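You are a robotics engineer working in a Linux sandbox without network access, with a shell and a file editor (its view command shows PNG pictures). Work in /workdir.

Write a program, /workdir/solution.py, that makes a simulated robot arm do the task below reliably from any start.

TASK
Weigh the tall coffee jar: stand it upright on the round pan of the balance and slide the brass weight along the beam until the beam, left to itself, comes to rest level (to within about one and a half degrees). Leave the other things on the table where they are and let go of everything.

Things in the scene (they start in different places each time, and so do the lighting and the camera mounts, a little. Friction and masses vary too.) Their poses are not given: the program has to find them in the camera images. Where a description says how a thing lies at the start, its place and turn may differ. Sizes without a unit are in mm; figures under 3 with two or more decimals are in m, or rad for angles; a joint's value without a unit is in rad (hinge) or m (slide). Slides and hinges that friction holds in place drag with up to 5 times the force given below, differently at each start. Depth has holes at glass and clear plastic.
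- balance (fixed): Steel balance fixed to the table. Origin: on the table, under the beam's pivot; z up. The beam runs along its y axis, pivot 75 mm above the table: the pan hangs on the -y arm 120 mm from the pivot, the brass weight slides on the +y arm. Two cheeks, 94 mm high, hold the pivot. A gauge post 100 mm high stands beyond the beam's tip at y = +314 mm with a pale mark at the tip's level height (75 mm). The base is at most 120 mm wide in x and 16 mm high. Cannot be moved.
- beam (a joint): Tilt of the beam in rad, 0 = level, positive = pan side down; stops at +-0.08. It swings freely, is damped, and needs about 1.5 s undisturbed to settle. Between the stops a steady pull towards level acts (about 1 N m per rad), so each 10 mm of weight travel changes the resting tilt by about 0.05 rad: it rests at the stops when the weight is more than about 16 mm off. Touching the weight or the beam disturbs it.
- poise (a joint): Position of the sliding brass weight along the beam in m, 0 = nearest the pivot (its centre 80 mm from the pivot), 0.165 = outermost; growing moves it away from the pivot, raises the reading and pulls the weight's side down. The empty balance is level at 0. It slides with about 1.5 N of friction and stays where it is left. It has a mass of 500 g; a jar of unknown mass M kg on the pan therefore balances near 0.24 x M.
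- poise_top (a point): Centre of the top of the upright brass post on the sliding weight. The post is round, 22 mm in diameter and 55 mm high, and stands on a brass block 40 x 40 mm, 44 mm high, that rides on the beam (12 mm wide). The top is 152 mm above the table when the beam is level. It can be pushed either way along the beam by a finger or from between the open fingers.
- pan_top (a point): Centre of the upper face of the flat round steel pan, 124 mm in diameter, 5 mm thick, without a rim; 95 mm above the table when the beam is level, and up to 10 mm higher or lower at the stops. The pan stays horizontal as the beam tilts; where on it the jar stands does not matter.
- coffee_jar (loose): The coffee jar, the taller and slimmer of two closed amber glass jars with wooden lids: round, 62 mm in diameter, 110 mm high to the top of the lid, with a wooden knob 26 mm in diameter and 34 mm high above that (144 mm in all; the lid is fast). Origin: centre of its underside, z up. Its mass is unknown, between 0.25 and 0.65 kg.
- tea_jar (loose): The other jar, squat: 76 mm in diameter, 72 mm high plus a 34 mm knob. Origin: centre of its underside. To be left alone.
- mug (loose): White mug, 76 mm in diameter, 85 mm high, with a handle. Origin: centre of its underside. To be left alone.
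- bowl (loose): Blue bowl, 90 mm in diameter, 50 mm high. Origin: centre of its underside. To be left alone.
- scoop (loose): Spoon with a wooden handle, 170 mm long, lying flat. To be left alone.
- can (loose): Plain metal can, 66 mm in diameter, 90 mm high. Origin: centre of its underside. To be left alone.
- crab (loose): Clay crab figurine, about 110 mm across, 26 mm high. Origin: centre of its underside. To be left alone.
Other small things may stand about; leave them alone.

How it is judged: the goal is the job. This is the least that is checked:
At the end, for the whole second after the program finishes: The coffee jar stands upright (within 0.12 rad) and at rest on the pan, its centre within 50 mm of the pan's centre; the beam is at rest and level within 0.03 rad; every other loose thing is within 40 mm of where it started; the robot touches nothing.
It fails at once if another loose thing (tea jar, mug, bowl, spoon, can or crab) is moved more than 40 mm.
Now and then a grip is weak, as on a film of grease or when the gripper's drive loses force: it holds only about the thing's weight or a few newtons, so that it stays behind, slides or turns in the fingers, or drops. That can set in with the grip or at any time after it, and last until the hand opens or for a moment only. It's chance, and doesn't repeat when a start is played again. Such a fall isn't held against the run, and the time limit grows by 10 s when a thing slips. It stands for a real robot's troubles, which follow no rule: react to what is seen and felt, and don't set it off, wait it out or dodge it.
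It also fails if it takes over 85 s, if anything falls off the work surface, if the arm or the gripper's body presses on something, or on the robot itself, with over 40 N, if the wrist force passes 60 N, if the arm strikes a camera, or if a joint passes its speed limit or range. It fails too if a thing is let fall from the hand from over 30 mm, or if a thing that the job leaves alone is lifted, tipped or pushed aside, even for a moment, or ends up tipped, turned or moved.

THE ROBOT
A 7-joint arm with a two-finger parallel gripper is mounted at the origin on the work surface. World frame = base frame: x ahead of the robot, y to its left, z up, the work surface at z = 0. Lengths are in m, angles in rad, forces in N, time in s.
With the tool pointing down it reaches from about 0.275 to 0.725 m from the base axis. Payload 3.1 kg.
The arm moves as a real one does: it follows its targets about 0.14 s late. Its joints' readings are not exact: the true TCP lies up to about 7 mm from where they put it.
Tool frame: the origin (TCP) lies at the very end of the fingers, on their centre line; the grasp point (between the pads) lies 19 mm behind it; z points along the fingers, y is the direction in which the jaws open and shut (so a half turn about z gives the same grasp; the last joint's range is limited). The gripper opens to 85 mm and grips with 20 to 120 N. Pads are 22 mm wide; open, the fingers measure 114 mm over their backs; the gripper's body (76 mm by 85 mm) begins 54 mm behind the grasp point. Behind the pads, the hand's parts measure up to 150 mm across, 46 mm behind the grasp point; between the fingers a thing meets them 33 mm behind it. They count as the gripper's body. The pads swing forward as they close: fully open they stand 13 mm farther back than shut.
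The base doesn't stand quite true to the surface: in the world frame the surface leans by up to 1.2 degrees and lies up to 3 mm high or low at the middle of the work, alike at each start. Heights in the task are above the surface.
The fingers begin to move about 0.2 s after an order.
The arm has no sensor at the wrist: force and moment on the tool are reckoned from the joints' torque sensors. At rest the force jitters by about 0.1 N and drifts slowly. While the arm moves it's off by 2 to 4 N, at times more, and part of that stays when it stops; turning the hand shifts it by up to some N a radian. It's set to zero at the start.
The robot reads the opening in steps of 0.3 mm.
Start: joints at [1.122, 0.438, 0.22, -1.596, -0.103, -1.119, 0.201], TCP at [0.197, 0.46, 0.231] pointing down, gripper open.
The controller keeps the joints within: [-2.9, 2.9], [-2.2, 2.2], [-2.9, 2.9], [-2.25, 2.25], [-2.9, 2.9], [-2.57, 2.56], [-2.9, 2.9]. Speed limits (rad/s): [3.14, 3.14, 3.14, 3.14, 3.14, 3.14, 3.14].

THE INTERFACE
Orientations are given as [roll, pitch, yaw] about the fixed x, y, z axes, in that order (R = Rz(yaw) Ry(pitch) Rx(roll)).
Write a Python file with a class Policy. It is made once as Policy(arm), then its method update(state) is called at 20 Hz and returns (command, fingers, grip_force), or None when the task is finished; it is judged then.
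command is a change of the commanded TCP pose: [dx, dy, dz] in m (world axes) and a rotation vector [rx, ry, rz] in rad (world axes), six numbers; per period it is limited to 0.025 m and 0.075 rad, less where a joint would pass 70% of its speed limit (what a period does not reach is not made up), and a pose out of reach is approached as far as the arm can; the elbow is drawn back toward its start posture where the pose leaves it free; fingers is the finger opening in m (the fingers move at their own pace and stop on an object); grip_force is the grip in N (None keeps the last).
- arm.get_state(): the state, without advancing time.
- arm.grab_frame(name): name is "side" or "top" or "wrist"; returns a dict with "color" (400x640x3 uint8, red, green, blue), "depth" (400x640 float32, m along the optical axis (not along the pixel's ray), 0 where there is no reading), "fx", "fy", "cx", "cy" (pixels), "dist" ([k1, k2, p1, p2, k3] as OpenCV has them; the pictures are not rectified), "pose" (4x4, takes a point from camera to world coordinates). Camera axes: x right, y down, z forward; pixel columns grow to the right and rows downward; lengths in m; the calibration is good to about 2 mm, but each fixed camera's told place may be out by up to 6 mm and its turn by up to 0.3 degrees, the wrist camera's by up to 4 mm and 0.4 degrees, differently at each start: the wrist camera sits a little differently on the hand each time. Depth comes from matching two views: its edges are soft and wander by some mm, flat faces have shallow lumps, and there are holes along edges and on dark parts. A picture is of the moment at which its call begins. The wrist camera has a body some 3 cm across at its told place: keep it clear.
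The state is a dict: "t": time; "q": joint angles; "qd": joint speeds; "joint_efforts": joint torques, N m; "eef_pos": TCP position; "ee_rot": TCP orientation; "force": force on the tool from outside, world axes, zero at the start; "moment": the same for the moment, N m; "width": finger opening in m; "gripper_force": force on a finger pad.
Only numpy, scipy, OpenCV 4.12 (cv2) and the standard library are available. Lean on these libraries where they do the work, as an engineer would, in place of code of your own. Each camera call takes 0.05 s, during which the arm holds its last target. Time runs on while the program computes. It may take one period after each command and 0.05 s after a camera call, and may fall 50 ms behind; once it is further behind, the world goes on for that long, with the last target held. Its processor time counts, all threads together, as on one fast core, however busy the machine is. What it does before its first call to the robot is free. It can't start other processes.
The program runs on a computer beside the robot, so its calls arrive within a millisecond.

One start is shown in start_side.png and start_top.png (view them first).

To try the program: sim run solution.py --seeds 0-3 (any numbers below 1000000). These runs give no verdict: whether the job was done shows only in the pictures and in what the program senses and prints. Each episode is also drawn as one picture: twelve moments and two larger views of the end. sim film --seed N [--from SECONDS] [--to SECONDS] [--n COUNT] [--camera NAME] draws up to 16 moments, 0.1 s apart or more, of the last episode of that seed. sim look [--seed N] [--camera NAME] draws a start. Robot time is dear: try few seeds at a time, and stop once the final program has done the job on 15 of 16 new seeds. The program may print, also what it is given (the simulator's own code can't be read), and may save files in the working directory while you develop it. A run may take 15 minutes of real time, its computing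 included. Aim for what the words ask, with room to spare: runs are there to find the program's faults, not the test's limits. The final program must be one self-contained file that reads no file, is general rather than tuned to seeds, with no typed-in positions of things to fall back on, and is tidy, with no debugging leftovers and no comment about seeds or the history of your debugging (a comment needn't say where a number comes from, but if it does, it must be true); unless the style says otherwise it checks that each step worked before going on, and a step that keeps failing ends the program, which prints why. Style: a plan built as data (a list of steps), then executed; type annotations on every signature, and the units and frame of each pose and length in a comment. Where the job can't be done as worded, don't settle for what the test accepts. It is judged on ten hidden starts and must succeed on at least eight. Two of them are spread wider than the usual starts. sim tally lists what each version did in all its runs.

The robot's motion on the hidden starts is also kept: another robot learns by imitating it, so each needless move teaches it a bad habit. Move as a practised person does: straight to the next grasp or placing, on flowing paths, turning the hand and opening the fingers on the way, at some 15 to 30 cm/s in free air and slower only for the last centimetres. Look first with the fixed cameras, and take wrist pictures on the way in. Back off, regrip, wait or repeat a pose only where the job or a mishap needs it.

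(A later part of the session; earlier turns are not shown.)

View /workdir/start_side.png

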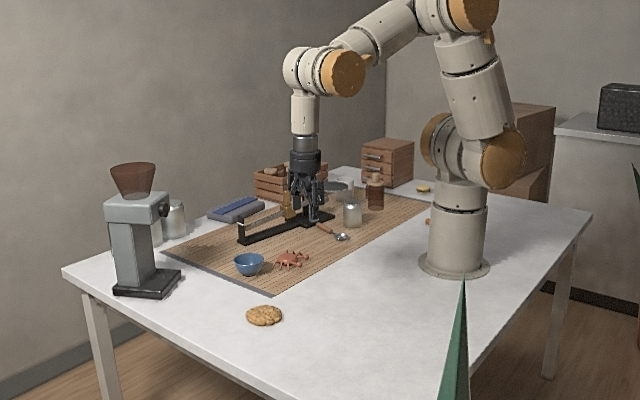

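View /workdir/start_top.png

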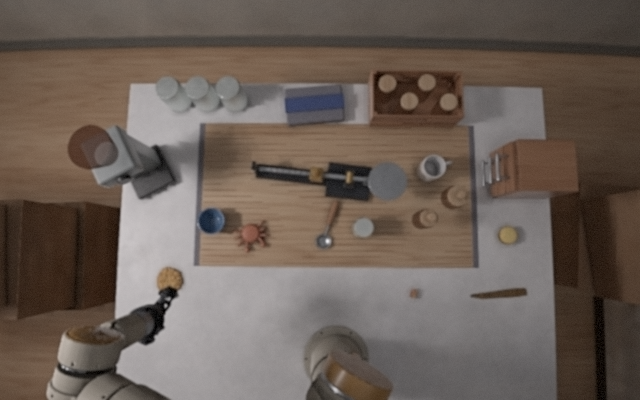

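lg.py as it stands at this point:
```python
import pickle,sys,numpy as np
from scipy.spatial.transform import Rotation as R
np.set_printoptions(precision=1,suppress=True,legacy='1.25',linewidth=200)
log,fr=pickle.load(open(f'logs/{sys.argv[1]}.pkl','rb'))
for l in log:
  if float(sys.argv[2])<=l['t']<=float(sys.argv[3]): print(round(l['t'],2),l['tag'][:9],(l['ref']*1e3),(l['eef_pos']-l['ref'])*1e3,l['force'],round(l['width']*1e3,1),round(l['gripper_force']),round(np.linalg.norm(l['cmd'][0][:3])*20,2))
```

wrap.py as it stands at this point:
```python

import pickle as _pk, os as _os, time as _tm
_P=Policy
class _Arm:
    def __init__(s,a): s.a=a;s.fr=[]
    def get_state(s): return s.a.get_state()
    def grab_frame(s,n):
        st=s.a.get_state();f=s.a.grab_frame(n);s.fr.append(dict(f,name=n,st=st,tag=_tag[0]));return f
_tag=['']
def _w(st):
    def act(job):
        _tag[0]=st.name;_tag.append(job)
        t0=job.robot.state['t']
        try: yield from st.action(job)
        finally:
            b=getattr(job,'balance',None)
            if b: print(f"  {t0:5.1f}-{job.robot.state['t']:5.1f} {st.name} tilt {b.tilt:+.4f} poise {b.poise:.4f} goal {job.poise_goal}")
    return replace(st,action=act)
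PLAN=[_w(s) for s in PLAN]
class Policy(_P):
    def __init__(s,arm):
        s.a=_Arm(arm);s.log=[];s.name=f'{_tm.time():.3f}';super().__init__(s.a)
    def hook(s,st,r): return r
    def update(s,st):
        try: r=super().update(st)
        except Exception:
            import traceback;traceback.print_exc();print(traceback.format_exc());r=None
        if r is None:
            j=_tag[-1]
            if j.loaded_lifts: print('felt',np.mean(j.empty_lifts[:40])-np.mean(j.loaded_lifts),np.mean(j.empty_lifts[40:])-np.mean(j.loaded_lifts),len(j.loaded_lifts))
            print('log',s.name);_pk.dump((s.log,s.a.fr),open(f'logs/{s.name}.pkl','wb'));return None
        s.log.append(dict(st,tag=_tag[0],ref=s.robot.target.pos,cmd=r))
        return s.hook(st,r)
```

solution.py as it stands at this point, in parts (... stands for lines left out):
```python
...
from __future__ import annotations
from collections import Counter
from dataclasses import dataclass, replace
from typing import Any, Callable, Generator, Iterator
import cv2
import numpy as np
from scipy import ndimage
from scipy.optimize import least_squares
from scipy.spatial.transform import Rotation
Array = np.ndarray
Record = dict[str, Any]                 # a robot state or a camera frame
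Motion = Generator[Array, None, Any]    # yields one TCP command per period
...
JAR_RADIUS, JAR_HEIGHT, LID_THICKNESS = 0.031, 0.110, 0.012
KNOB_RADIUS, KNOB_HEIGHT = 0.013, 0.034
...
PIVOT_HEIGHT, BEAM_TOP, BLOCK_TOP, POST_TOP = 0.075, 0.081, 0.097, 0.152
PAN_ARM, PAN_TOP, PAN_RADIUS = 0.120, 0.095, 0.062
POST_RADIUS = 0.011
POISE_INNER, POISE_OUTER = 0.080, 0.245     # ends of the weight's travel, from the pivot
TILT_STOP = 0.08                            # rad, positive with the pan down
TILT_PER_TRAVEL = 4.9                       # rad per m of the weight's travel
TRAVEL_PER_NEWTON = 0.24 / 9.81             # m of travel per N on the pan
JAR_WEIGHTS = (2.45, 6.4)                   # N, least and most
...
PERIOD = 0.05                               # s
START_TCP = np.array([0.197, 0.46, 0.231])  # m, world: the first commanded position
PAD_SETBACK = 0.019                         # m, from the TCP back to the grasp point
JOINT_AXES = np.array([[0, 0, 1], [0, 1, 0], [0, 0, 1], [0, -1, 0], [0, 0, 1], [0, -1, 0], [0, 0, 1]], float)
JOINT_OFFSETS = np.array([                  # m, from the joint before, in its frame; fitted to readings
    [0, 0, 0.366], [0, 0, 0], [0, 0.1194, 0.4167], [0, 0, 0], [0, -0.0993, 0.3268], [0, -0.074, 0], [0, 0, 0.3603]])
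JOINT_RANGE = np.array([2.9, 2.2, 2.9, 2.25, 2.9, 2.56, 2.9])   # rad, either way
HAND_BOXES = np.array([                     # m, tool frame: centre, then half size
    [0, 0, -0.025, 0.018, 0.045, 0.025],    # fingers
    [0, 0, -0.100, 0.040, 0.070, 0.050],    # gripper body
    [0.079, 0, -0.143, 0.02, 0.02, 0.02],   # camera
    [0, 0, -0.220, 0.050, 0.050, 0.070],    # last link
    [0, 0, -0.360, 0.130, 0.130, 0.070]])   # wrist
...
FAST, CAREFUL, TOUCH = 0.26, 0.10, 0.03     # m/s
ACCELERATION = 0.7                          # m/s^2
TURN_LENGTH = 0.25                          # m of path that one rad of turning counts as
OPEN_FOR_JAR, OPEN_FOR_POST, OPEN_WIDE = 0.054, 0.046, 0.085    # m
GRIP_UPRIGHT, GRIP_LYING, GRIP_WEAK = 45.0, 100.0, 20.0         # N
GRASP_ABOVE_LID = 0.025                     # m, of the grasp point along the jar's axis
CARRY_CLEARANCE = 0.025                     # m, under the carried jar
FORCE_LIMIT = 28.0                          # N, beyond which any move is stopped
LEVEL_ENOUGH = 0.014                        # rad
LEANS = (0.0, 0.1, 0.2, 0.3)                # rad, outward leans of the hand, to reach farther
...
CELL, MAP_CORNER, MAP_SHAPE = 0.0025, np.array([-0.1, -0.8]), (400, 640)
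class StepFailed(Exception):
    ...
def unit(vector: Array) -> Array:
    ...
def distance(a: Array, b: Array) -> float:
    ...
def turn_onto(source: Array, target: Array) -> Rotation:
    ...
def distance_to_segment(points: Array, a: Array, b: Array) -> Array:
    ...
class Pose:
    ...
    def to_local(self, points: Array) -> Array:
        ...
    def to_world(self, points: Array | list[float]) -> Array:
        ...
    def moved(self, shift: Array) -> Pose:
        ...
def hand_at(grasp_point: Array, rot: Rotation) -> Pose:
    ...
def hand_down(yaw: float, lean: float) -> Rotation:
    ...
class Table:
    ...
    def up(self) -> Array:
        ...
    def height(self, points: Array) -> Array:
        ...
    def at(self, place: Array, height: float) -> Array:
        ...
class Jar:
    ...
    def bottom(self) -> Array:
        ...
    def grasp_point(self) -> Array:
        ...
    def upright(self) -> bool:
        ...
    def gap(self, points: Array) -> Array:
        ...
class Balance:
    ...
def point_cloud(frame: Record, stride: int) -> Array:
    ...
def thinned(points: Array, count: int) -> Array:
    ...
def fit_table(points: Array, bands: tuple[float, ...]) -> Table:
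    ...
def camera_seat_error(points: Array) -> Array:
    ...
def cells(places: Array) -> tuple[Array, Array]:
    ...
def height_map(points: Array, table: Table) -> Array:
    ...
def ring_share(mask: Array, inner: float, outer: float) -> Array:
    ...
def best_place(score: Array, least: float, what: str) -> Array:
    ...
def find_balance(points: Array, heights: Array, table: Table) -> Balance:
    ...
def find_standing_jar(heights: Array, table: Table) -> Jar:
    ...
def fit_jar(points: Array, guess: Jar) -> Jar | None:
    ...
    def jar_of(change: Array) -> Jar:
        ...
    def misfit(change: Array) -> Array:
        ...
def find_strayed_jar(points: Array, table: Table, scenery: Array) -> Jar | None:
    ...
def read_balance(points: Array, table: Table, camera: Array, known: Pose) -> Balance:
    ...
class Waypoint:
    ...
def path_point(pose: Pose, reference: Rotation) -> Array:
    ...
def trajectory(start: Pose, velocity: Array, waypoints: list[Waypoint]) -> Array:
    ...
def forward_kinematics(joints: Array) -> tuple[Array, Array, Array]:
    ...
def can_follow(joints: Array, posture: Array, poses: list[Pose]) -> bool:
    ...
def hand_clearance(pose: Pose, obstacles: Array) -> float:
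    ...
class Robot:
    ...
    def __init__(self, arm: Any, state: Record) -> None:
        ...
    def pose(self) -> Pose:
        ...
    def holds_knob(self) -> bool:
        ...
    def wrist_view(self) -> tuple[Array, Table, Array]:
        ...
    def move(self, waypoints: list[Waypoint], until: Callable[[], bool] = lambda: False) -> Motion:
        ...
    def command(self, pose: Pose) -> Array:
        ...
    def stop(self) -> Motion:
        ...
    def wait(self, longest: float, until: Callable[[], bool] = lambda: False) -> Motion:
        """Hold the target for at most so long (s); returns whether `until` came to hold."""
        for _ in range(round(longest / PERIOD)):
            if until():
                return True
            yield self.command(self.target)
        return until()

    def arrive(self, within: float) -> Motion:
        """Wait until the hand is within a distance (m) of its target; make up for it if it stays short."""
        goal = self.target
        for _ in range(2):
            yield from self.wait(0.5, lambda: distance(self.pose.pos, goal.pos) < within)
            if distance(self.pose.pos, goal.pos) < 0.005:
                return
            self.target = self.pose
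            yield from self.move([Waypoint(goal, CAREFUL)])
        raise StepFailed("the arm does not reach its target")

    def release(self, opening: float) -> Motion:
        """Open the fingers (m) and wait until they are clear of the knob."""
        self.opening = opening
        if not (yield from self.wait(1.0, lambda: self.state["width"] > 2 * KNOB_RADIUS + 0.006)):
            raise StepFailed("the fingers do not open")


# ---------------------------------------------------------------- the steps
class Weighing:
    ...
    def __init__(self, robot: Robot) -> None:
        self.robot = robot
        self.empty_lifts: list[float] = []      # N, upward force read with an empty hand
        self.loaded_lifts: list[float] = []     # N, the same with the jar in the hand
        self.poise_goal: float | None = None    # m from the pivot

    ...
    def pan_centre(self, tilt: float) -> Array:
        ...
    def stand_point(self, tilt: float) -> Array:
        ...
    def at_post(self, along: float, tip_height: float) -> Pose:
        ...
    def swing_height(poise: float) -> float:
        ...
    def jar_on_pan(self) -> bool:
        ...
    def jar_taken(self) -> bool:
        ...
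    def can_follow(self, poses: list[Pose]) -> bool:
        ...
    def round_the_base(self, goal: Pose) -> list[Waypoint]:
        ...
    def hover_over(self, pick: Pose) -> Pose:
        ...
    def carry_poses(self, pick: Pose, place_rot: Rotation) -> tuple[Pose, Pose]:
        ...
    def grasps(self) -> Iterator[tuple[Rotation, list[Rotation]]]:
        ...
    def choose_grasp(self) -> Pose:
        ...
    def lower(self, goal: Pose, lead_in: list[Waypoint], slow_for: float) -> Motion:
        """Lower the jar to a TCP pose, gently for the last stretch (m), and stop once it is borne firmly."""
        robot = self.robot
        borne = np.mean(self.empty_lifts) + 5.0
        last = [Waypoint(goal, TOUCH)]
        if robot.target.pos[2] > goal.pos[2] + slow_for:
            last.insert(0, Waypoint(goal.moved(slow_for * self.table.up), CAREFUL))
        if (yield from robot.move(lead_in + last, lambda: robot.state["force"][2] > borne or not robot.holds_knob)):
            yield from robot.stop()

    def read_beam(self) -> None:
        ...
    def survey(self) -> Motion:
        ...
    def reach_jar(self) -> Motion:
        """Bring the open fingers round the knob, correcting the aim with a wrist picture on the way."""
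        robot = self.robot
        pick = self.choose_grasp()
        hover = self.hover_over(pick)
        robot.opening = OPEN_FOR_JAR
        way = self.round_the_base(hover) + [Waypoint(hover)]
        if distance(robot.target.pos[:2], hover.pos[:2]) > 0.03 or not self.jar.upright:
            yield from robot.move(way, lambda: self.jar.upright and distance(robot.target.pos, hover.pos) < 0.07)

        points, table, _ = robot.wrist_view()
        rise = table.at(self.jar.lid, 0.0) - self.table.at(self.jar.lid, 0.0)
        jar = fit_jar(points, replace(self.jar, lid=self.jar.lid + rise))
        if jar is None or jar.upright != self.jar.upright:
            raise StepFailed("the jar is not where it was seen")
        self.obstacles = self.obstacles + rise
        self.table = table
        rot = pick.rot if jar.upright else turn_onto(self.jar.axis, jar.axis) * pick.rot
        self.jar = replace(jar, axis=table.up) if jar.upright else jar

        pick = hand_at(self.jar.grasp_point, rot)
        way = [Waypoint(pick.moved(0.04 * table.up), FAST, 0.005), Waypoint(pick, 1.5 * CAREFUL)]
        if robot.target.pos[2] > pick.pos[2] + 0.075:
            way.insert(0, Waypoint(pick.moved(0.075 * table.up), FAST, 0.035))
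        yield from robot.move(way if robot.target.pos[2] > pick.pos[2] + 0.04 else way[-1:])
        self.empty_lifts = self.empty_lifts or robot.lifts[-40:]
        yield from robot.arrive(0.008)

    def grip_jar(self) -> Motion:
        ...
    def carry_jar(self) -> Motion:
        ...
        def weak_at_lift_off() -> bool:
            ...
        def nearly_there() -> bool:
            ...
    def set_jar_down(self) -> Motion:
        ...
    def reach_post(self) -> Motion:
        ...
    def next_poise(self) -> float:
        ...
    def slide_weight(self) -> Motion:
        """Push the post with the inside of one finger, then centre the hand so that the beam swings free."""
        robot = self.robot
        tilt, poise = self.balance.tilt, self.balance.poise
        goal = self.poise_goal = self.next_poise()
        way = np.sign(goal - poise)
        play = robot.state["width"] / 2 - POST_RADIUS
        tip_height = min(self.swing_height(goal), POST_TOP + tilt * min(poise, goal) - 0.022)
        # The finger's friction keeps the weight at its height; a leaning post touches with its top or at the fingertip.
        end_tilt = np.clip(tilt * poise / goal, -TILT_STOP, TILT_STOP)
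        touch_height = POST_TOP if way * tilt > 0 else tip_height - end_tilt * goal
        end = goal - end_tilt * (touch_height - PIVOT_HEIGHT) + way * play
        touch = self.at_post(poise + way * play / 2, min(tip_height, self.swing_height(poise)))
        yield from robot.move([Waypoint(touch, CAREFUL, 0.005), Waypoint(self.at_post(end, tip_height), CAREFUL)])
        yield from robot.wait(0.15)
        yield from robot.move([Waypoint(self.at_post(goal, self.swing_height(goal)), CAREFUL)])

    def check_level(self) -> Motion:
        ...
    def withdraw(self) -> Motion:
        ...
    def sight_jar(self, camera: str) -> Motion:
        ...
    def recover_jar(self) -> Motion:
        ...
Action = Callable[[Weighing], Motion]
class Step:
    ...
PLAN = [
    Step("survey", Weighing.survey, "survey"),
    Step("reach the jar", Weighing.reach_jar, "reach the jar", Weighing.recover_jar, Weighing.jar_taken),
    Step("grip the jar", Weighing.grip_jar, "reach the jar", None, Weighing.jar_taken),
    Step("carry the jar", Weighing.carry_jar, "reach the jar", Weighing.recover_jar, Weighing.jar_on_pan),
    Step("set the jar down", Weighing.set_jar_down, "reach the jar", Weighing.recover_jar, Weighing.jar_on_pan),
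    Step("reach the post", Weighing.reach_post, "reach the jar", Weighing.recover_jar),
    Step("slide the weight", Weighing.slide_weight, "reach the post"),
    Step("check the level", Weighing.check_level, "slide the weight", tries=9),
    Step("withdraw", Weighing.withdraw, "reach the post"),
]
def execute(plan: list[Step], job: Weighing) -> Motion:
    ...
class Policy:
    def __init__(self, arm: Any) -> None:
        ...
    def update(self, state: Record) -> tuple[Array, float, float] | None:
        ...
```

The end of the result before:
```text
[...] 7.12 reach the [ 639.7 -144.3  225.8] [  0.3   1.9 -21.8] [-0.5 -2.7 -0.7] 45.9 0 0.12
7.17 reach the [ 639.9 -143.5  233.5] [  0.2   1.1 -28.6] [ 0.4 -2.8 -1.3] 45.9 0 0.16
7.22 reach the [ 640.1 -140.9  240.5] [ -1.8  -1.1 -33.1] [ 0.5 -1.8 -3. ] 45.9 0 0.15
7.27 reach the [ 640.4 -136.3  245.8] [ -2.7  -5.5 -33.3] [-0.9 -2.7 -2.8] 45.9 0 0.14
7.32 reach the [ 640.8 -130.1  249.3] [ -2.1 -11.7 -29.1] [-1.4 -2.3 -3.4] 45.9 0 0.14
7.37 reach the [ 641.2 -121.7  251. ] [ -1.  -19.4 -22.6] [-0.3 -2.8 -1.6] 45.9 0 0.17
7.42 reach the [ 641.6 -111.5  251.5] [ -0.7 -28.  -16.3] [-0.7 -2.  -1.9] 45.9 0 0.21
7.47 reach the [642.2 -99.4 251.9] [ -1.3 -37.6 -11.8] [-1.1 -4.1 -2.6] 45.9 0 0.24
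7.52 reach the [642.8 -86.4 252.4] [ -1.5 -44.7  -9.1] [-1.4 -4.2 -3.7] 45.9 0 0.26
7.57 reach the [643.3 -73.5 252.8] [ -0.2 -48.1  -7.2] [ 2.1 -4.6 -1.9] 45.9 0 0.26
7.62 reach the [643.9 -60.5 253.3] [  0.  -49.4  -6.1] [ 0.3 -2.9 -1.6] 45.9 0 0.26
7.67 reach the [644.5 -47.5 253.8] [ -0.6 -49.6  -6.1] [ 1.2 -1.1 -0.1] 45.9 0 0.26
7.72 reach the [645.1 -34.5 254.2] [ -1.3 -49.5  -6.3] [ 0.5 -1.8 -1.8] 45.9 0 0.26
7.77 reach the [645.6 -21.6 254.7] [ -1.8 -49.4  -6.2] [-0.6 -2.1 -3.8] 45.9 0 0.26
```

```bash
cd /workdir; rm logs/*; python3 - <<'E'
s=open('solution.py').read()
a=s.index('    def arrive(');b=s.index('    def release(')
s=s[:a]+'''    def arrive(self, within: float) -> Motion:
        """Wait until the hand is within a distance (m) of its target; make up for it if it stays well short."""
        goal = self.target

        def there() -> bool:
            return distance(self.pose.pos, goal.pos) < within

        if not (yield from self.wait(0.8, there)):
            self.target = self.pose
            yield from self.move([Waypoint(goal, CAREFUL)])
            if not (yield from self.wait(0.8, there)):
                raise StepFailed("the arm does not reach its target")

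'''+s[b:]
s=s.replace("yield from robot.arrive(0.008)","yield from robot.arrive(0.010)")
s=s.replace("np.mean(self.empty_lifts) + 5.0","np.mean(self.empty_lifts) + 7.0")
s=s.replace('''        goal = self.poise_goal = self.next_poise()
        way = np.sign(goal - poise)
        play = robot.state["width"] / 2 - POST_RADIUS
''','''        if self.poise_goal is not None:
            self.give = float(np.clip(self.give + 0.7 * self.way * (self.poise_goal - poise), -0.003, 0.006))
        goal = self.poise_goal = self.next_poise()
        way = self.way = np.sign(goal - poise)
        play = robot.state["width"] / 2 - POST_RADIUS + self.give
''')
s=s.replace('''        yield from robot.move([Waypoint(touch, CAREFUL, 0.005), Waypoint(self.at_post(end, tip_height), CAREFUL)])
        yield from robot.wait(0.15)
''','''        yield from robot.move([Waypoint(touch, CAREFUL, 0.005), Waypoint(self.at_post(end, tip_height), CAREFUL)])
        beam = self.balance.frame.rot.apply([0, 1, 0])
        yield from robot.wait(0.3, lambda: way * (robot.target.pos - robot.pose.pos) @ beam < 0.0015)
''')
s=s.replace('''        self.poise_goal: float | None = None    # m from the pivot
''','''        self.poise_goal: float | None = None    # m from the pivot, where the last push was to leave the weight
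        self.way = 1.0                          # of the last push: +1 outward, -1 inward
        self.give = 0.001                       # m by which finger and arm yield in a push; learnt from each
''')
s=s.replace("touch = self.at_post(poise + way * play / 2,","touch = self.at_post(poise + way * play,")
open('solution.py','w').write(s)
s=open('wrap.py').read()
s=s.replace("s.fr.append(dict(f,name=n,","s.fr.append(dict(f,color=f['color'][::2,::2].copy(),depth=(f['depth']*1e4).astype('u2'),name=n,")
open('wrap.py','w').write(s)
E
cat solution.py wrap.py > dev.py; sim run dev.py --seeds 0-3
```

```text
seed 0: ran (15.75 s, 0.1 s of it while the program computed)
  peaks (forces smoothed over 0.04 s; joint_speed as a share of its limit): {'wrist_N': 7.59, 'joint_speed': 0.3}
  printed:
        0.0-  0.0 survey tilt -0.0582 poise 0.1160 goal None
        0.0-  4.9 reach the jar tilt -0.0582 poise 0.1160 goal None
        4.9-  5.3 grip the jar tilt -0.0582 poise 0.1160 goal None
        5.3-  6.8 carry the jar tilt -0.0582 poise 0.1160 goal None
        6.8-  8.4 set the jar down tilt -0.0582 poise 0.1160 goal None
        8.4- 10.8 reach the post tilt +0.0805 poise 0.1117 goal None
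       10.8- 12.5 slide the weight tilt +0.0805 poise 0.1117 goal 0.18848672911311148
       12.5- 13.4 check the level tilt -0.0020 poise 0.1883 goal 0.18848672911311148
       13.4- 14.4 withdraw tilt -0.0014 poise 0.1897 goal 0.18848672911311148
    The beam rests at -0.001 rad; the jar weighs about 0.46 kg.
    felt 4.340029384115941 4.605968995012053 20
    log 1799221039.487
seed 1: ran (17.02 s, 0.07 s of it while the program computed)
  peaks (forces smoothed over 0.04 s; joint_speed as a share of its limit): {'wrist_N': 16.12, 'joint_speed': 0.21}
  printed:
        0.0-  0.0 survey tilt -0.0554 poise 0.1044 goal None
        0.0-  3.9 reach the jar tilt -0.0554 poise 0.1044 goal None
        3.9-  4.3 grip the jar tilt -0.0554 poise 0.1044 goal None
        4.3-  5.4 carry the jar tilt -0.0554 poise 0.1044 goal None
        5.4-  7.1 set the jar down tilt -0.0554 poise 0.1044 goal None
        7.1-  9.4 reach the post tilt +0.0798 poise 0.1039 goal None
        9.4- 10.5 slide the weight tilt +0.0798 poise 0.1039 goal 0.13993883792048928
       10.5- 11.2 check the level tilt +0.0788 poise 0.1424 goal 0.13993883792048928
    check the level: the beam rests at +0.079 rad; going on from 'slide the weight'.
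       11.2- 12.1 slide the weight tilt +0.0788 poise 0.1424 goal 0.16845204076951958
       12.1- 13.0 check the level tilt -0.0331 poise 0.1663 goal 0.16845204076951958
    check the level: the beam rests at -0.033 rad; going on from 'slide the weight'.
       13.0- 13.8 slide the weight tilt -0.0331 poise 0.1663 goal 0.15956614101203392
       13.8- 14.7 check the level tilt +0.0056 poise 0.1591 goal 0.15956614101203392
       14.7- 15.7 withdraw tilt +0.0046 poise 0.1587 goal 0.15956614101203392
    The beam rests at +0.005 rad; the jar weighs about 0.33 kg.
    felt 2.1490676185611575 2.818440378664709 13
    log 1799221039.543
seed 2: ran (15.38 s, 0.08 s of it while the program computed)
  peaks (forces smoothed over 0.04 s; joint_speed as a share of its limit): {'wrist_N': 6.79, 'joint_speed': 0.29}
  printed:
        0.0-  0.0 survey tilt -0.0627 poise 0.1216 goal None
        0.0-  4.6 reach the jar tilt -0.0627 poise 0.1216 goal None
        4.6-  5.0 grip the jar tilt -0.0627 poise 0.1216 goal None
        5.0-  6.6 carry the jar tilt -0.0627 poise 0.1216 goal None
        6.6-  8.2 set the jar down tilt -0.0627 poise 0.1216 goal None
        8.2- 10.6 reach the post tilt +0.0804 poise 0.1160 goal None
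       10.6- 12.1 slide the weight tilt +0.0804 poise 0.1160 goal 0.19445278614815903
       12.1- 13.1 check the level tilt +0.0041 poise 0.1961 goal 0.19445278614815903
       13.1- 14.0 withdraw tilt +0.0065 poise 0.1960 goal 0.19445278614815903
    The beam rests at +0.007 rad; the jar weighs about 0.49 kg.
    felt 5.093145188807797 3.9239166247118282 22
    log 1799221039.628
seed 3: ran (15.87 s, 0.07 s of it while the program computed)
  peaks (forces smoothed over 0.04 s; joint_speed as a share of its limit): {'wrist_N': 10.08, 'joint_speed': 0.32}
  printed:
        0.0-  0.0 survey tilt -0.0618 poise 0.1222 goal None
        0.0-  4.0 reach the jar tilt -0.0618 poise 0.1222 goal None
        4.0-  4.4 grip the jar tilt -0.0618 poise 0.1222 goal None
        4.4-  5.6 carry the jar tilt -0.0618 poise 0.1222 goal None
        5.6-  7.3 set the jar down tilt -0.0618 poise 0.1222 goal None
        7.3-  9.7 reach the post tilt +0.0799 poise 0.1201 goal None
        9.7- 11.1 slide the weight tilt +0.0799 poise 0.1201 goal 0.1647811151126778
       11.1- 12.0 check the level tilt -0.0243 poise 0.1644 goal 0.1647811151126778
    check the level: the beam rests at -0.024 rad; going on from 'slide the weight'.
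       12.0- 12.8 slide the weight tilt -0.0243 poise 0.1644 goal 0.15940787499776823
       12.8- 13.6 check the level tilt +0.0016 poise 0.1596 goal 0.15940787499776823
       13.6- 14.5 withdraw tilt +0.0010 poise 0.1581 goal 0.15940787499776823
    The beam rests at +0.001 rad; the jar weighs about 0.33 kg.
    felt 3.309880053642157 3.748242674028064 15
    log 1799221039.487
seed 0 drawn, picture: /workdir/pics/film_22_0.png
seed 1 drawn, picture: /workdir/pics/film_22_1.png
seed 2 drawn, picture: /workdir/pics/film_22_2.png
seed 3 drawn, picture: /workdir/pics/film_22_3.png
4 run
```

View /workdir/pics/film_22_1.png

```bash
cd /workdir; python3 lg.py 1799221039.543 3.0 7.6; python3 lg.py 1799221039.543 9.0 14
```

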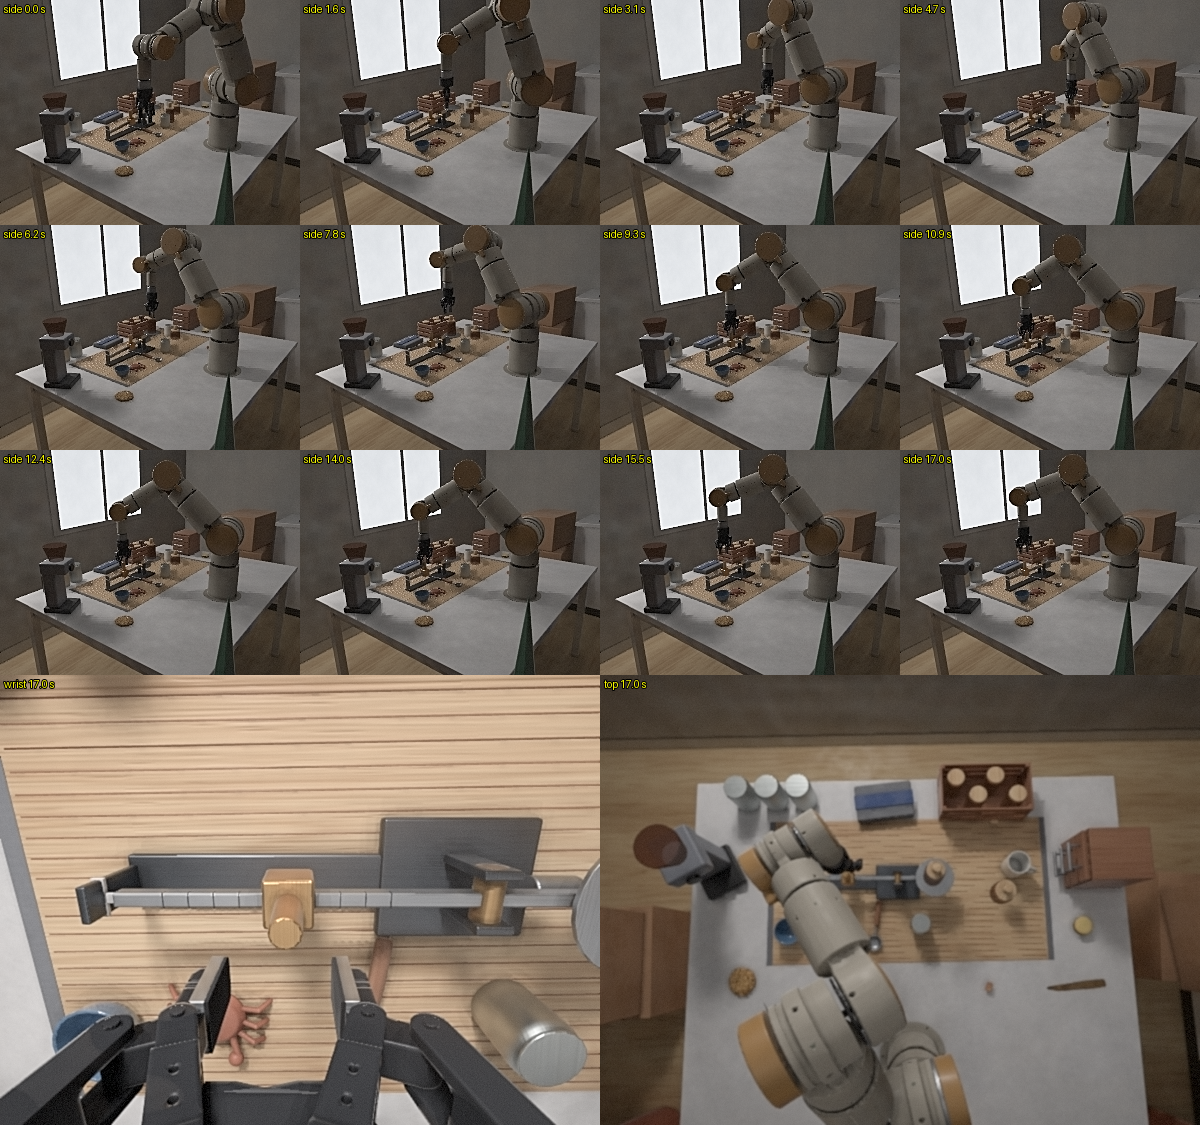

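```text
3.02 reach the [ 451.1 -103.1  208.5] [-6.8 34.5  7.4] [-2.1  1.   1.4] 53.9 0 0.24
3.08 reach the [ 452.5 -113.2  204.9] [-6.6 37.1 10.8] [-2.3  3.8  1.4] 53.9 0 0.22
3.12 reach the [ 453.7 -121.5  200.9] [-6.6 34.1 13.9] [-2.   1.9 -0.1] 53.9 0 0.19
3.17 reach the [ 454.6 -128.   196.9] [-6.  29.3 16. ] [-1.1  0.7  1.2] 53.9 0 0.15
3.23 reach the [ 455.2 -132.5  191.9] [-6.1 23.6 18.1] [-1.   1.3  0.7] 53.9 0 0.14
3.27 reach the [ 455.5 -135.6  184.4] [-6.4 17.6 21.8] [-2.1  0.3 -0.1] 53.9 0 0.16
3.33 reach the [ 455.5 -137.3  174.6] [-5.4 11.7 27.4] [-3.1  0.7  0.8] 53.9 0 0.2
3.38 reach the [ 455.4 -137.6  163.7] [-4.1  6.3 33.5] [-3.9  1.6  0.6] 53.9 0 0.22
3.42 reach the [ 455.2 -137.7  154.5] [-1.   2.  37.4] [-3.1  1.7  1.3] 53.9 0 0.19
3.48 reach the [ 455.  -137.7  146.7] [ 2.  -0.6 37.7] [-0.6  1.4  2.5] 53.9 0 0.15
3.52 reach the [ 454.9 -137.7  139.2] [ 2.3 -1.8 35.6] [ 0.7  2.4 -0.4] 53.9 0 0.15
3.58 reach the [ 454.7 -137.7  131.8] [ 1.3 -2.  33.1] [-0.5  2.3 -0.3] 53.9 0 0.15
3.62 reach the [ 454.6 -137.7  125.2] [ 0.6 -1.9 30.6] [-0.9  1.1 -2. ] 53.9 0 0.13
3.67 reach the [ 454.5 -137.7  120.4] [ 0.5 -1.9 27.4] [-2.7  1.1 -1.2] 53.9 0 0.1
3.73 reach the [ 454.5 -137.7  117.4] [ 0.6 -2.  22.8] [-1.7  2.2 -2. ] 53.9 0 0.06
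3.77 reach the [ 454.4 -137.7  116.2] [ 0.5 -1.9 17.2] [-2.4  3.  -3. ] 53.9 0 0.03
3.83 reach the [ 454.4 -137.7  115.8] [ 0.1 -1.9 11.7] [-2.6  3.2 -3.7] 53.9 0 0.01
3.88 grip the  [ 454.4 -137.7  115.8] [-0.2 -1.8  7.3] [-3.2  2.4 -1.6] 53.9 0 0.0
3.92 grip the  [ 454.4 -137.7  115.8] [-0.3 -1.6  4.3] [-2.2  1.9 -0.1] 53.9 0 0.0
3.98 grip the  [ 454.4 -137.7  115.8] [-0.1 -1.3  2.7] [-2.8  1.9  0. ] 53.9 0 0.0
4.03 grip the  [ 454.4 -137.7  115.8] [ 0.2 -1.1  2.1] [-3.5  1.7  0.1] 53.9 0 0.0
4.08 grip the  [ 454.4 -137.7  115.8] [ 0.5 -1.1  1.7] [-2.9  2.4 -0.2] 53.9 0 0.0
4.12 grip the  [ 454.4 -137.7  115.8] [ 0.3 -0.9  1.1] [-2.9  1.8 -0.8] 48.0 0 0.0
4.17 grip the  [ 454.4 -137.7  115.8] [ 0.  -0.7  0.5] [-2.8  2.2 -0.4] 40.7 0 0.0
4.22 grip the  [ 454.4 -137.7  115.8] [-0.2 -0.6 -0. ] [-2.7  1.9 -0.8] 33.3 0 0.0
4.28 grip the  [ 454.4 -137.7  115.8] [-0.5 -0.3 -0.6] [-2.9  3.1  2. ] 25.9 4 0.0
4.33 carry the [ 454.4 -137.7  117.1] [-0.3 -0.5 -1.9] [-4.3  4.4 11.4] 24.6 44 0.03
4.38 carry the [ 454.4 -137.7  119.3] [-0.2 -0.6 -4.1] [-4.9  5.6 17.4] 24.6 45 0.04
4.42 carry the [ 454.4 -137.7  123.7] [-0.2 -0.5 -8.4] [-4.8  4.2 11.9] 24.6 45 0.09
4.47 carry the [ 454.4 -137.7  129.8] [ -0.2  -0.5 -14.5] [-4.   1.9 -0.8] 24.6 44 0.12
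4.53 carry the [ 454.4 -137.7  137.7] [ -0.2  -0.4 -21.7] [-3.3  2.  -6.5] 24.6 44 0.16
4.58 carry the [ 454.4 -137.7  147.3] [ -0.7  -0.1 -28.5] [-0.9  2.  -5.4] 24.6 44 0.19
4.62 carry the [ 454.4 -137.7  158.7] [ -3.3   0.4 -35.3] [-3.5  0.8 -4.7] 24.6 44 0.23
4.67 carry the [ 454.4 -137.7  171.5] [ -5.    0.5 -41.5] [-4.5  1.7 -5.1] 24.6 44 0.26
4.72 carry the [ 454.4 -137.7  184.5] [ -4.5   0.3 -45.6] [-2.9  1.7 -5.4] 24.6 44 0.26
4.78 carry the [ 454.4 -137.7  197.5] [ -3.8   0.2 -48.2] [-2.   2.2 -3. ] 24.6 44 0.26
4.83 carry the [ 454.7 -137.6  210.2] [ -3.7   0.  -49.1] [-1.6  1.8 -3. ] 24.6 44 0.25
4.88 carry the [ 456.2 -136.7  221.3] [ -4.9  -1.  -47.6] [-1.2  0.1 -2.4] 24.6 44 0.23
4.92 carry the [ 459.2 -134.9  230.9] [ -7.5  -2.8 -44.2] [-3.  -0.1 -4.2] 24.6 44 0.2
4.97 carry the [ 463.7 -132.3  238.8] [-11.4  -5.5 -39.3] [-2.3 -0.4 -3.7] 24.6 44 0.19
5.03 carry the [ 469.7 -128.7  244.8] [-16.3  -8.8 -33.2] [-2.   0.5 -2.7] 24.6 44 0.18
5.08 carry the [ 477.1 -124.4  249.2] [-21.4 -12.2 -26.9] [-3.6  0.1 -2.9] 24.6 44 0.19
5.12 carry the [ 485.9 -119.2  251.7] [-26.6 -15.6 -20.2] [-2.2  1.3 -0.8] 24.6 44 0.21
5.17 carry the [ 496.1 -113.2  252.6] [-31.7 -18.9 -13.7] [-3.2  2.  -1.1] 24.6 44 0.24
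5.22 carry the [ 507.2 -106.6  252.4] [-36.7 -22.9  -7.6] [-1.9  2.7 -3. ] 24.6 44 0.26
5.28 carry the [ 518.4 -100.   252.2] [-40.3 -26.7  -1.6] [-3.2  0.8 -2.2] 24.6 44 0.26
5.33 carry the [529.6 -93.4 252. ] [-41.7 -28.9   2.4] [-2.9  1.3 -0.5] 24.6 44 0.26
5.38 carry the [539.7 -87.5 251.8] [-41.6 -28.8   3.4] [-3.1  0.4 -2.2] 24.6 44 0.23
5.42 set the j [548.4 -82.5 251.6] [-39.8 -27.3   3.4] [-3.2 -0.3 -2.6] 24.6 44 0.2
5.53 set the j [555.7 -78.4 251.6] [-26.2 -18.2   1.9] [ 0.8  2.4 -2.9] 24.6 44 0.17
5.58 set the j [561.6 -75.4 251.6] [-25.7 -16.8   1.2] [-2.   1.7 -3.7] 24.6 44 0.13
5.62 set the j [565.9 -73.2 251.6] [-24.7 -16.5   1.5] [-5.1  0.3 -2.9] 24.6 44 0.1
5.67 set the j [568.5 -72.  249.5] [-20.8 -14.6   3.5] [-3.6  1.4 -3.2] 24.6 44 0.07
5.72 set the j [569.7 -71.3 244.9] [-15.2 -11.4   8.1] [-2.4  1.1 -2.7] 24.6 44 0.1
5.78 set the j [570.3 -71.  238.5] [-9.9 -8.6 14.3] [-1.8  0.9 -2. ] 24.6 44 0.13
5.83 set the j [570.4 -70.8 232.1] [-5.7 -6.6 19.5] [-1.4 -0.2 -2.1] 24.6 44 0.13
5.88 set the j [570.4 -70.8 226.7] [-4.1 -5.3 21.8] [-1.8  0.4 -1.7] 24.6 44 0.11
5.92 set the j [570.3 -70.8 221.9] [-3.1 -4.2 22. ] [-5.7  2.4 -2.8] 24.6 44 0.1
5.97 set the j [570.2 -70.8 218.2] [-0.2 -3.5 20.3] [-3.4  0.9 -2.4] 24.6 44 0.07
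6.03 set the j [570.2 -70.8 216.2] [ 0.2 -2.9 16.3] [-2.5  0.3 -3.2] 24.6 44 0.04
6.08 set the j [570.1 -70.8 214.7] [-0.8 -2.2 11.7] [-1.8  1.1 -3. ] 24.6 44 0.03
6.12 set the j [570.1 -70.8 213.2] [-1.6 -1.7  8.2] [-3.   1.4 -4.7] 24.6 44 0.03
6.17 set the j [570.1 -70.8 211.7] [-1.5 -1.3  6.5] [-3.9  0.9 -4.5] 24.6 44 0.03
6.22 set the j [570.  -70.8 210.2] [-1.  -0.9  6.1] [-4.1  1.3 -3.3] 24.6 44 0.03
6.28 set the j [570.  -70.8 208.7] [-0.2 -0.5  6.4] [-4.4  1.2 -2.6] 24.6 44 0.03
6.33 set the j [570.  -70.8 207.2] [0.3 0.  6.7] [-4.6  1.8 -2.5] 24.6 44 0.03
6.38 set the j [570.  -70.8 205.7] [0.5 0.5 6.7] [-5.   1.  -2.5] 24.6 44 0.03
6.42 set the j [569.9 -70.8 204.2] [0.5 1.  6.6] [-4.4  1.7 -2.1] 24.6 44 0.03
6.47 set the j [569.9 -70.8 202.7] [0.5 1.5 6.4] [-3.   1.2 -2.5] 24.6 44 0.03
6.53 set the j [569.9 -70.8 201.2] [0.5 2.  6.2] [-2.5  0.5 -2. ] 24.6 44 0.03
6.58 set the j [569.8 -70.8 199.7] [0.5 2.3 6. ] [-2.1  2.2 -2.1] 24.6 44 0.03
6.62 set the j [569.8 -70.8 199. ] [0.5 2.1 5.2] [-1.6  2.2 -1.3] 24.6 44 0.01
6.67 set the j [569.8 -70.8 198.2] [0.4 1.6 4.4] [-1.8  2.4 -1.2] 24.6 44 0.01
6.72 set the j [569.8 -70.8 197.9] [0.2 1.1 3.2] [-1.8  1.9 -1.2] 24.6 44 0.01
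6.78 set the j [569.8 -70.8 197.9] [0.  0.6 2. ] [-1.9  1.8 -1.1] 24.6 44 0.0
6.83 set the j [569.8 -70.8 197.9] [-0.1  0.3  1.1] [-1.8  2.5 -1.1] 24.6 44 0.0
6.88 set the j [569.8 -70.8 197.9] [-0.1  0.1  0.6] [-1.6  2.7 -1.6] 24.6 44 0.0
6.92 set the j [569.8 -70.8 197.9] [-0.1 -0.1  0.4] [-1.3  2.9 -0.2] 24.6 45 0.0
6.97 set the j [569.8 -70.8 197.9] [ 0.  -0.2  0.3] [-1.5  3.1  1.3] 24.6 45 0.0
7.03 set the j [569.8 -70.8 197.9] [-0.  -0.4  0. ] [-1.1  2.2  0.6] 30.5 0 0.0
7.08 reach the [569.8 -70.8 199.2] [-0.1 -0.6 -1.5] [-1.1  1.7  0.5] 37.9 0 0.03
7.12 reach the [569.9 -70.8 201.5] [-0.2 -0.6 -3.9] [-1.2  1.5  0.8] 45.0 0 0.04
7.17 reach the [570.  -70.8 205.8] [-0.4 -0.5 -8.5] [-1.5  1.7  0.1] 45.9 0 0.09
7.22 reach the [570.1 -70.8 211.9] [ -0.2  -0.4 -14.7] [-1.3  1.2  0.3] 45.9 0 0.12
7.28 reach the [570.2 -70.8 219.8] [ -0.5  -0.1 -22.4] [-0.3  1.2 -0.1] 45.9 0 0.16
7.33 reach the [570.4 -70.6 228.9] [ -3.2  -0.  -30.1] [-3.   1.2 -1.1] 45.9 0 0.18
7.38 reach the [570.6 -68.8 236.6] [ -4.3  -1.8 -32.9] [-2.1  0.1 -0.4] 45.9 0 0.16
7.42 reach the [570.8 -65.1 242.7] [ -3.4  -5.7 -31. ] [-3.7  0.3 -0.6] 45.9 0 0.14
7.47 reach the [571.  -59.6 246.9] [ -2.1 -11.3 -26.1] [-3.6  0.7 -0.6] 45.9 0 0.14
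7.53 reach the [571.1 -51.9 249.3] [ -1.2 -18.4 -19.9] [-3.8  0.3  1.4] 45.9 0 0.16
7.58 reach the [571.3 -42.3 249.8] [ -0.7 -26.1 -13.2] [-2.7  1.1  1.5] 45.9 0 0.19
9.03 reach the [574.1 137.6 144.6] [ 1.   0.3 29.2] [-2.  -0.5 -1.5] 45.9 0 0.15
9.07 reach the [573.9 137.6 137.1] [ 1.3  0.4 29.1] [-1.4 -0.4 -0.6] 45.9 0 0.15
9.12 reach the [573.8 137.6 129.6] [ 1.6  0.5 29.2] [-2.8 -0.8  0.9] 45.9 0 0.15
9.18 reach the [573.6 137.6 122.6] [ 1.7  0.6 28.7] [-1.4 -0.5  1.1] 45.9 0 0.14
9.22 reach the [573.5 137.6 117.3] [ 1.7  0.6 26.4] [-1.4  1.4  1.2] 45.9 0 0.11
9.28 reach the [573.4 137.6 113.8] [ 1.6  0.6 22.4] [-3.   2.1 -1.3] 45.9 0 0.07
9.32 reach the [573.4 137.6 112.5] [ 1.3  0.6 16.6] [-2.8  2.9  0.5] 45.9 0 0.03
9.38 reach the [573.4 137.6 111.8] [ 0.8  0.5 10.8] [-2.7  0.5 -0.3] 45.9 0 0.01
9.43 slide the [573.4 138.8 111.8] [ 0.1 -1.1  5.8] [-2.8  0.6 -1.7] 45.9 0 0.02
9.53 slide the [573.5 141.1 111.9] [-0.3 -3.8  1.3] [-1.9  0.5 -0.2] 45.9 0 0.05
9.57 slide the [573.6 145.4 112. ] [-0.1 -8.   1. ] [-1.6  0.7  0.4] 45.9 0 0.09
9.62 slide the [573.8 150.4 112.1] [  0.1 -12.6   1. ] [-1.3  0.4  1.1] 45.9 0 0.1
9.68 slide the [574.  155.4 112.2] [ -0.4 -16.4   0.7] [-1.   0.4  0.7] 45.9 0 0.1
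9.72 slide the [574.1 160.4 112.5] [ -1.3 -18.9  -0.3] [-2.   0.3  1.1] 45.9 0 0.1
9.78 slide the [574.2 165.4 112.9] [ -1.2 -19.9  -1.2] [-4.3  0.5  0.9] 45.9 0 0.1
9.82 slide the [574.4 170.3 113.3] [ -0.6 -20.3  -1.4] [-3.3  0.1  0.4] 45.9 0 0.1
9.88 slide the [574.5 175.3 113.8] [ -0.8 -21.4  -1.5] [-4.4 -4.2 -2.8] 45.9 3 0.1
9.93 slide the [574.6 180.3 114.2] [ -0.7 -21.5  -1.7] [-4.5 -4.9 -2.3] 45.9 2 0.1
9.97 slide the [574.7 185.  114.6] [ -0.7 -20.2  -1.7] [-4.2 -4.8 -3.6] 45.9 2 0.09
10.03 slide the [574.8 188.  114.9] [ -0.7 -17.5  -1.6] [-3.3 -4.3 -2.9] 45.9 2 0.06
10.07 slide the [574.8 189.2 115. ] [ -0.7 -13.4  -1.2] [-1.9 -4.7 -2.4] 45.9 2 0.02
10.12 slide the [574.8 189.6 115. ] [-0.6 -8.8 -0.8] [-2.6 -4.1 -1.6] 45.9 2 0.01
10.18 slide the [574.8 189.6 115. ] [-0.5 -4.3 -0.4] [-0.9 -3.5 -1.6] 45.9 2 0.0
10.22 slide the [574.8 188.7 115. ] [-0.4 -0.5 -0.2] [-1.3 -3.5 -3.2] 45.9 2 0.02
10.28 slide the [574.7 186.1 115. ] [-0.4  3.2 -0.1] [-1.5 -3.9 -3.1] 45.9 2 0.05
10.32 slide the [574.7 182.9 115. ] [-0.2  6.3 -0.1] [-1.8 -3.1 -2.2] 45.9 1 0.06
10.38 slide the [574.6 181.6 115.1] [-0.1  7.6  0. ] [-1.8 -2.4 -2.2] 45.9 1 0.03
10.43 slide the [574.6 181.2 115.1] [-0.2  8.  -0.1] [-1.7 -3.1 -2.1] 45.9 2 0.01
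10.47 check the [574.6 181.2 115.1] [-0.1  7.8 -0.1] [-1.4  0.4 -0.2] 45.9 0 0.0
10.53 check the [574.6 181.2 115.1] [-0.1  6.2 -0.2] [-0.7  1.3  0.6] 45.9 0 0.0
10.57 check the [574.6 181.2 115.1] [-0.8  4.1 -1.1] [-1.1  0.5 -0.5] 45.9 0 0.0
10.62 check the [574.6 181.2 115.1] [-1.2  2.8 -1.9] [-0.5  0.5 -1.6] 45.9 0 0.0
10.68 check the [574.6 181.2 115.1] [-1.1  2.  -1.9] [-0.9  0.8 -1. ] 45.9 0 0.0
10.72 check the [574.6 181.2 115.1] [-0.8  1.2 -1.5] [-0.6  0.3 -1. ] 45.9 0 0.0
10.78 check the [574.6 181.2 115.1] [-0.4  0.6 -0.9] [-0.9  0.2 -0.3] 45.9 0 0.0
10.82 check the [574.6 181.2 115.1] [-0.1  0.3 -0.4] [-0.3  0.7 -0.4] 45.9 0 0.0
10.93 check the [574.6 181.2 115.1] [-0.1  0.1  0. ] [-0.1  0.6 -0.6] 45.9 0 0.0
10.97 check the [574.6 181.2 115.1] [-0.1 -0.   0.1] [-0.   0.8 -0.3] 45.9 0 0.0
11.03 check the [574.6 181.2 115.1] [-0.1 -0.2  0.1] [ 0.2  1.1 -0.6] 45.9 0 0.0
11.12 check the [574.6 181.2 115.1] [-0.1 -0.3  0.2] [ 0.2  1.1 -0.8] 45.9 0 0.0
11.18 check the [574.6 181.2 115.1] [-0.1 -0.4  0.2] [ 0.1  0.9 -0.7] 45.9 0 0.0
11.22 slide the [574.7 182.4 115.1] [-0.1 -1.6  0.3] [-0.1  0.7 -0.8] 45.9 0 0.02
11.32 slide the [574.7 184.8 115.1] [-0.1 -3.9  0.3] [ 0.2  0.6 -0.8] 45.9 0 0.05
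11.38 slide the [574.8 189.1 115.1] [-0.2 -8.3  0.3] [ 0.4  0.8 -0.7] 45.9 0 0.09
11.43 slide the [574.9 194.1 115.1] [ -0.3 -13.2   0.2] [ 0.3  0.9 -0.8] 45.9 0 0.1
11.47 slide the [575.  199.1 115.4] [ -0.4 -18.2  -0.1] [ 0.3  0.3 -0.7] 45.9 0 0.1
11.53 slide the [575.1 204.  115.9] [ -0.1 -22.5  -0.3] [ 0.1 -1.1 -1.4] 45.9 0 0.1
11.57 slide the [575.2 209.  116.4] [  0.7 -24.    0.8] [ 0.  -1.  -1.3] 45.9 0 0.1
11.62 slide the [575.3 213.  116.8] [  1.1 -22.8   1.8] [-1.8 -8.6 -1.5] 45.9 1 0.08
11.68 slide the [575.4 214.9 116.9] [  1.1 -19.1   1.6] [-1.  -4.9 -3.8] 45.9 3 0.04
11.72 slide the [575.4 215.9 117. ] [  0.8 -13.9   1.2] [-1.  -4.7 -4.5] 45.9 2 0.02
11.78 slide the [575.4 215.9 117. ] [ 0.7 -7.8  0.9] [-0.7 -2.8 -5.2] 45.9 2 0.0
11.82 slide the [575.4 215.9 117. ] [ 0.5 -3.4  0.7] [-0.5 -3.5 -3.9] 45.9 2 0.0
11.88 slide the [575.4 215.  117. ] [ 0.5 -0.2  0.6] [ 0.6 -4.5 -3.8] 45.9 2 0.02
11.93 slide the [575.3 212.5 117.1] [0.5 2.9 0.6] [ 1.1 -4.8 -3.8] 45.9 2 0.05
11.97 slide the [575.3 210.5 117.1] [0.3 4.9 0.5] [-1.2 -2.3 -1.6] 45.9 1 0.04
12.03 slide the [575.3 209.8 117.1] [0.1 5.9 0.6] [-1.9 -1.6 -0.9] 45.9 0 0.01
12.07 check the [575.3 209.8 117.1] [0.  6.2 0.6] [-2.1 -1.2 -0.6] 45.9 0 0.0
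12.12 check the [575.3 209.8 117.1] [0.1 5.8 0.5] [-1.4 -1.3 -0.5] 45.9 0 0.0
12.18 check the [575.3 209.8 117.1] [-0.5  4.9  0.1] [-1.8 -0.9 -0.9] 45.9 0 0.0
12.22 check the [575.3 209.8 117.1] [-1.3  3.8 -0.7] [-2.4 -0.1 -0.1] 45.9 0 0.0
12.28 check the [575.3 209.8 117.1] [-1.8  2.7 -1.1] [-2.4 -0.3 -0.2] 45.9 0 0.0
12.32 check the [575.3 209.8 117.1] [-1.8  2.  -1.3] [-2.3 -0.5  0.4] 45.9 0 0.0
12.38 check the [575.3 209.8 117.1] [-1.5  1.7 -1.4] [-2.5 -0.4  0.2] 45.9 0 0.0
12.43 check the [575.3 209.8 117.1] [-1.3  1.3 -1.5] [-2.6 -0.2  0.7] 45.9 0 0.0
12.53 check the [575.3 209.8 117.1] [-0.9  0.1 -1.2] [-2.8  0.   1.4] 45.9 0 0.0
12.57 check the [575.3 209.8 117.1] [-0.5 -0.2 -0.7] [-2.9  0.5  1.8] 45.9 0 0.0
12.62 check the [575.3 209.8 117.1] [-0.3 -0.3 -0.3] [-2.8  0.9  1.6] 45.9 0 0.0
12.72 check the [575.3 209.8 117.1] [-0.  -0.5  0.1] [-3.2  1.   1.8] 45.9 0 0.0
12.78 check the [575.3 209.8 117.1] [ 0.  -0.5  0.2] [-3.4  1.1  1.7] 45.9 0 0.0
12.82 check the [575.3 209.8 117.1] [-0.  -0.5  0.2] [-3.3  1.2  1.9] 45.9 0 0.0
12.93 check the [575.3 209.8 117.1] [-0.1 -0.4  0.2] [-3.2  0.9  1.7] 45.9 0 0.0
12.97 check the [575.3 209.8 117.1] [-0.1 -0.5  0.2] [-2.9  0.9  1.7] 45.9 0 0.0
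13.03 slide the [575.2 208.7 117. ] [-0.   0.7  0.3] [-3.2  0.9  1.9] 45.9 0 0.02
13.12 slide the [575.1 206.3 116.9] [0.1 3.  0.4] [-2.9  1.   2. ] 45.9 0 0.05
13.18 slide the [574.9 202.  116.7] [0.3 7.3 0.6] [-3.2  1.   1.8] 45.9 0 0.09
13.22 slide the [574.7 197.  116.5] [ 0.5 11.9  0.8] [-3.2  1.5  1.8] 45.9 0 0.1
13.28 slide the [574.5 193.3 116.4] [ 0.4 14.3  0.7] [-2.5  2.3  1.8] 45.9 0 0.07
13.32 slide the [574.5 191.6 116.4] [ 0.2 13.1  0.5] [-1.8  2.6  1.3] 45.9 0 0.03
13.38 slide the [574.5 190.9 116.4] [0.  9.2 0.4] [-1.6  1.2  1.4] 45.9 0 0.01
13.43 slide the [574.5 190.9 116.4] [0.2 5.3 0.5] [-1.9  5.8  1.9] 45.9 1 0.0
13.47 slide the [574.5 190.9 116.4] [0.  2.4 0.6] [-2.9  5.9  3.7] 45.9 2 0.0
13.53 slide the [574.5 191.9 116.4] [ 0.1 -0.4  0.8] [-2.3  5.7  3.6] 45.9 2 0.02
13.57 slide the [574.5 194.4 116.4] [ 0.1 -3.6  0.8] [-2.6  5.5  3.3] 45.9 2 0.05
13.62 slide the [574.6 198.1 116.4] [-0.1 -7.2  0.7] [-1.9  5.   2.8] 45.9 2 0.07
13.68 slide the [574.7 200.2 116.4] [-0.2 -9.3  0.6] [-2.1  4.6  2.6] 45.9 1 0.04
13.72 slide the [574.7 201.  116.4] [ -0.1 -10.1   0.7] [-2.6  5.7  2.6] 45.9 2 0.02
13.78 check the [574.7 201.  116.4] [ 0.  -9.9  0.9] [-1.5  1.2 -0. ] 45.9 0 0.0
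13.82 check the [574.7 201.  116.4] [ 0.9 -8.   1.6] [-0.4  2.2 -0.5] 45.9 0 0.0
13.88 check the [574.7 201.  116.4] [ 1.4 -5.6  2.7] [-1.4  2.4  0.2] 45.9 0 0.0
13.93 check the [574.7 201.  116.4] [ 1.5 -3.8  2.8] [-2.1  2.4 -1.2] 45.9 0 0.0
13.97 check the [574.7 201.  116.4] [ 1.2 -2.9  2.2] [-1.9  2.1 -0.5] 45.9 0 0.0
```

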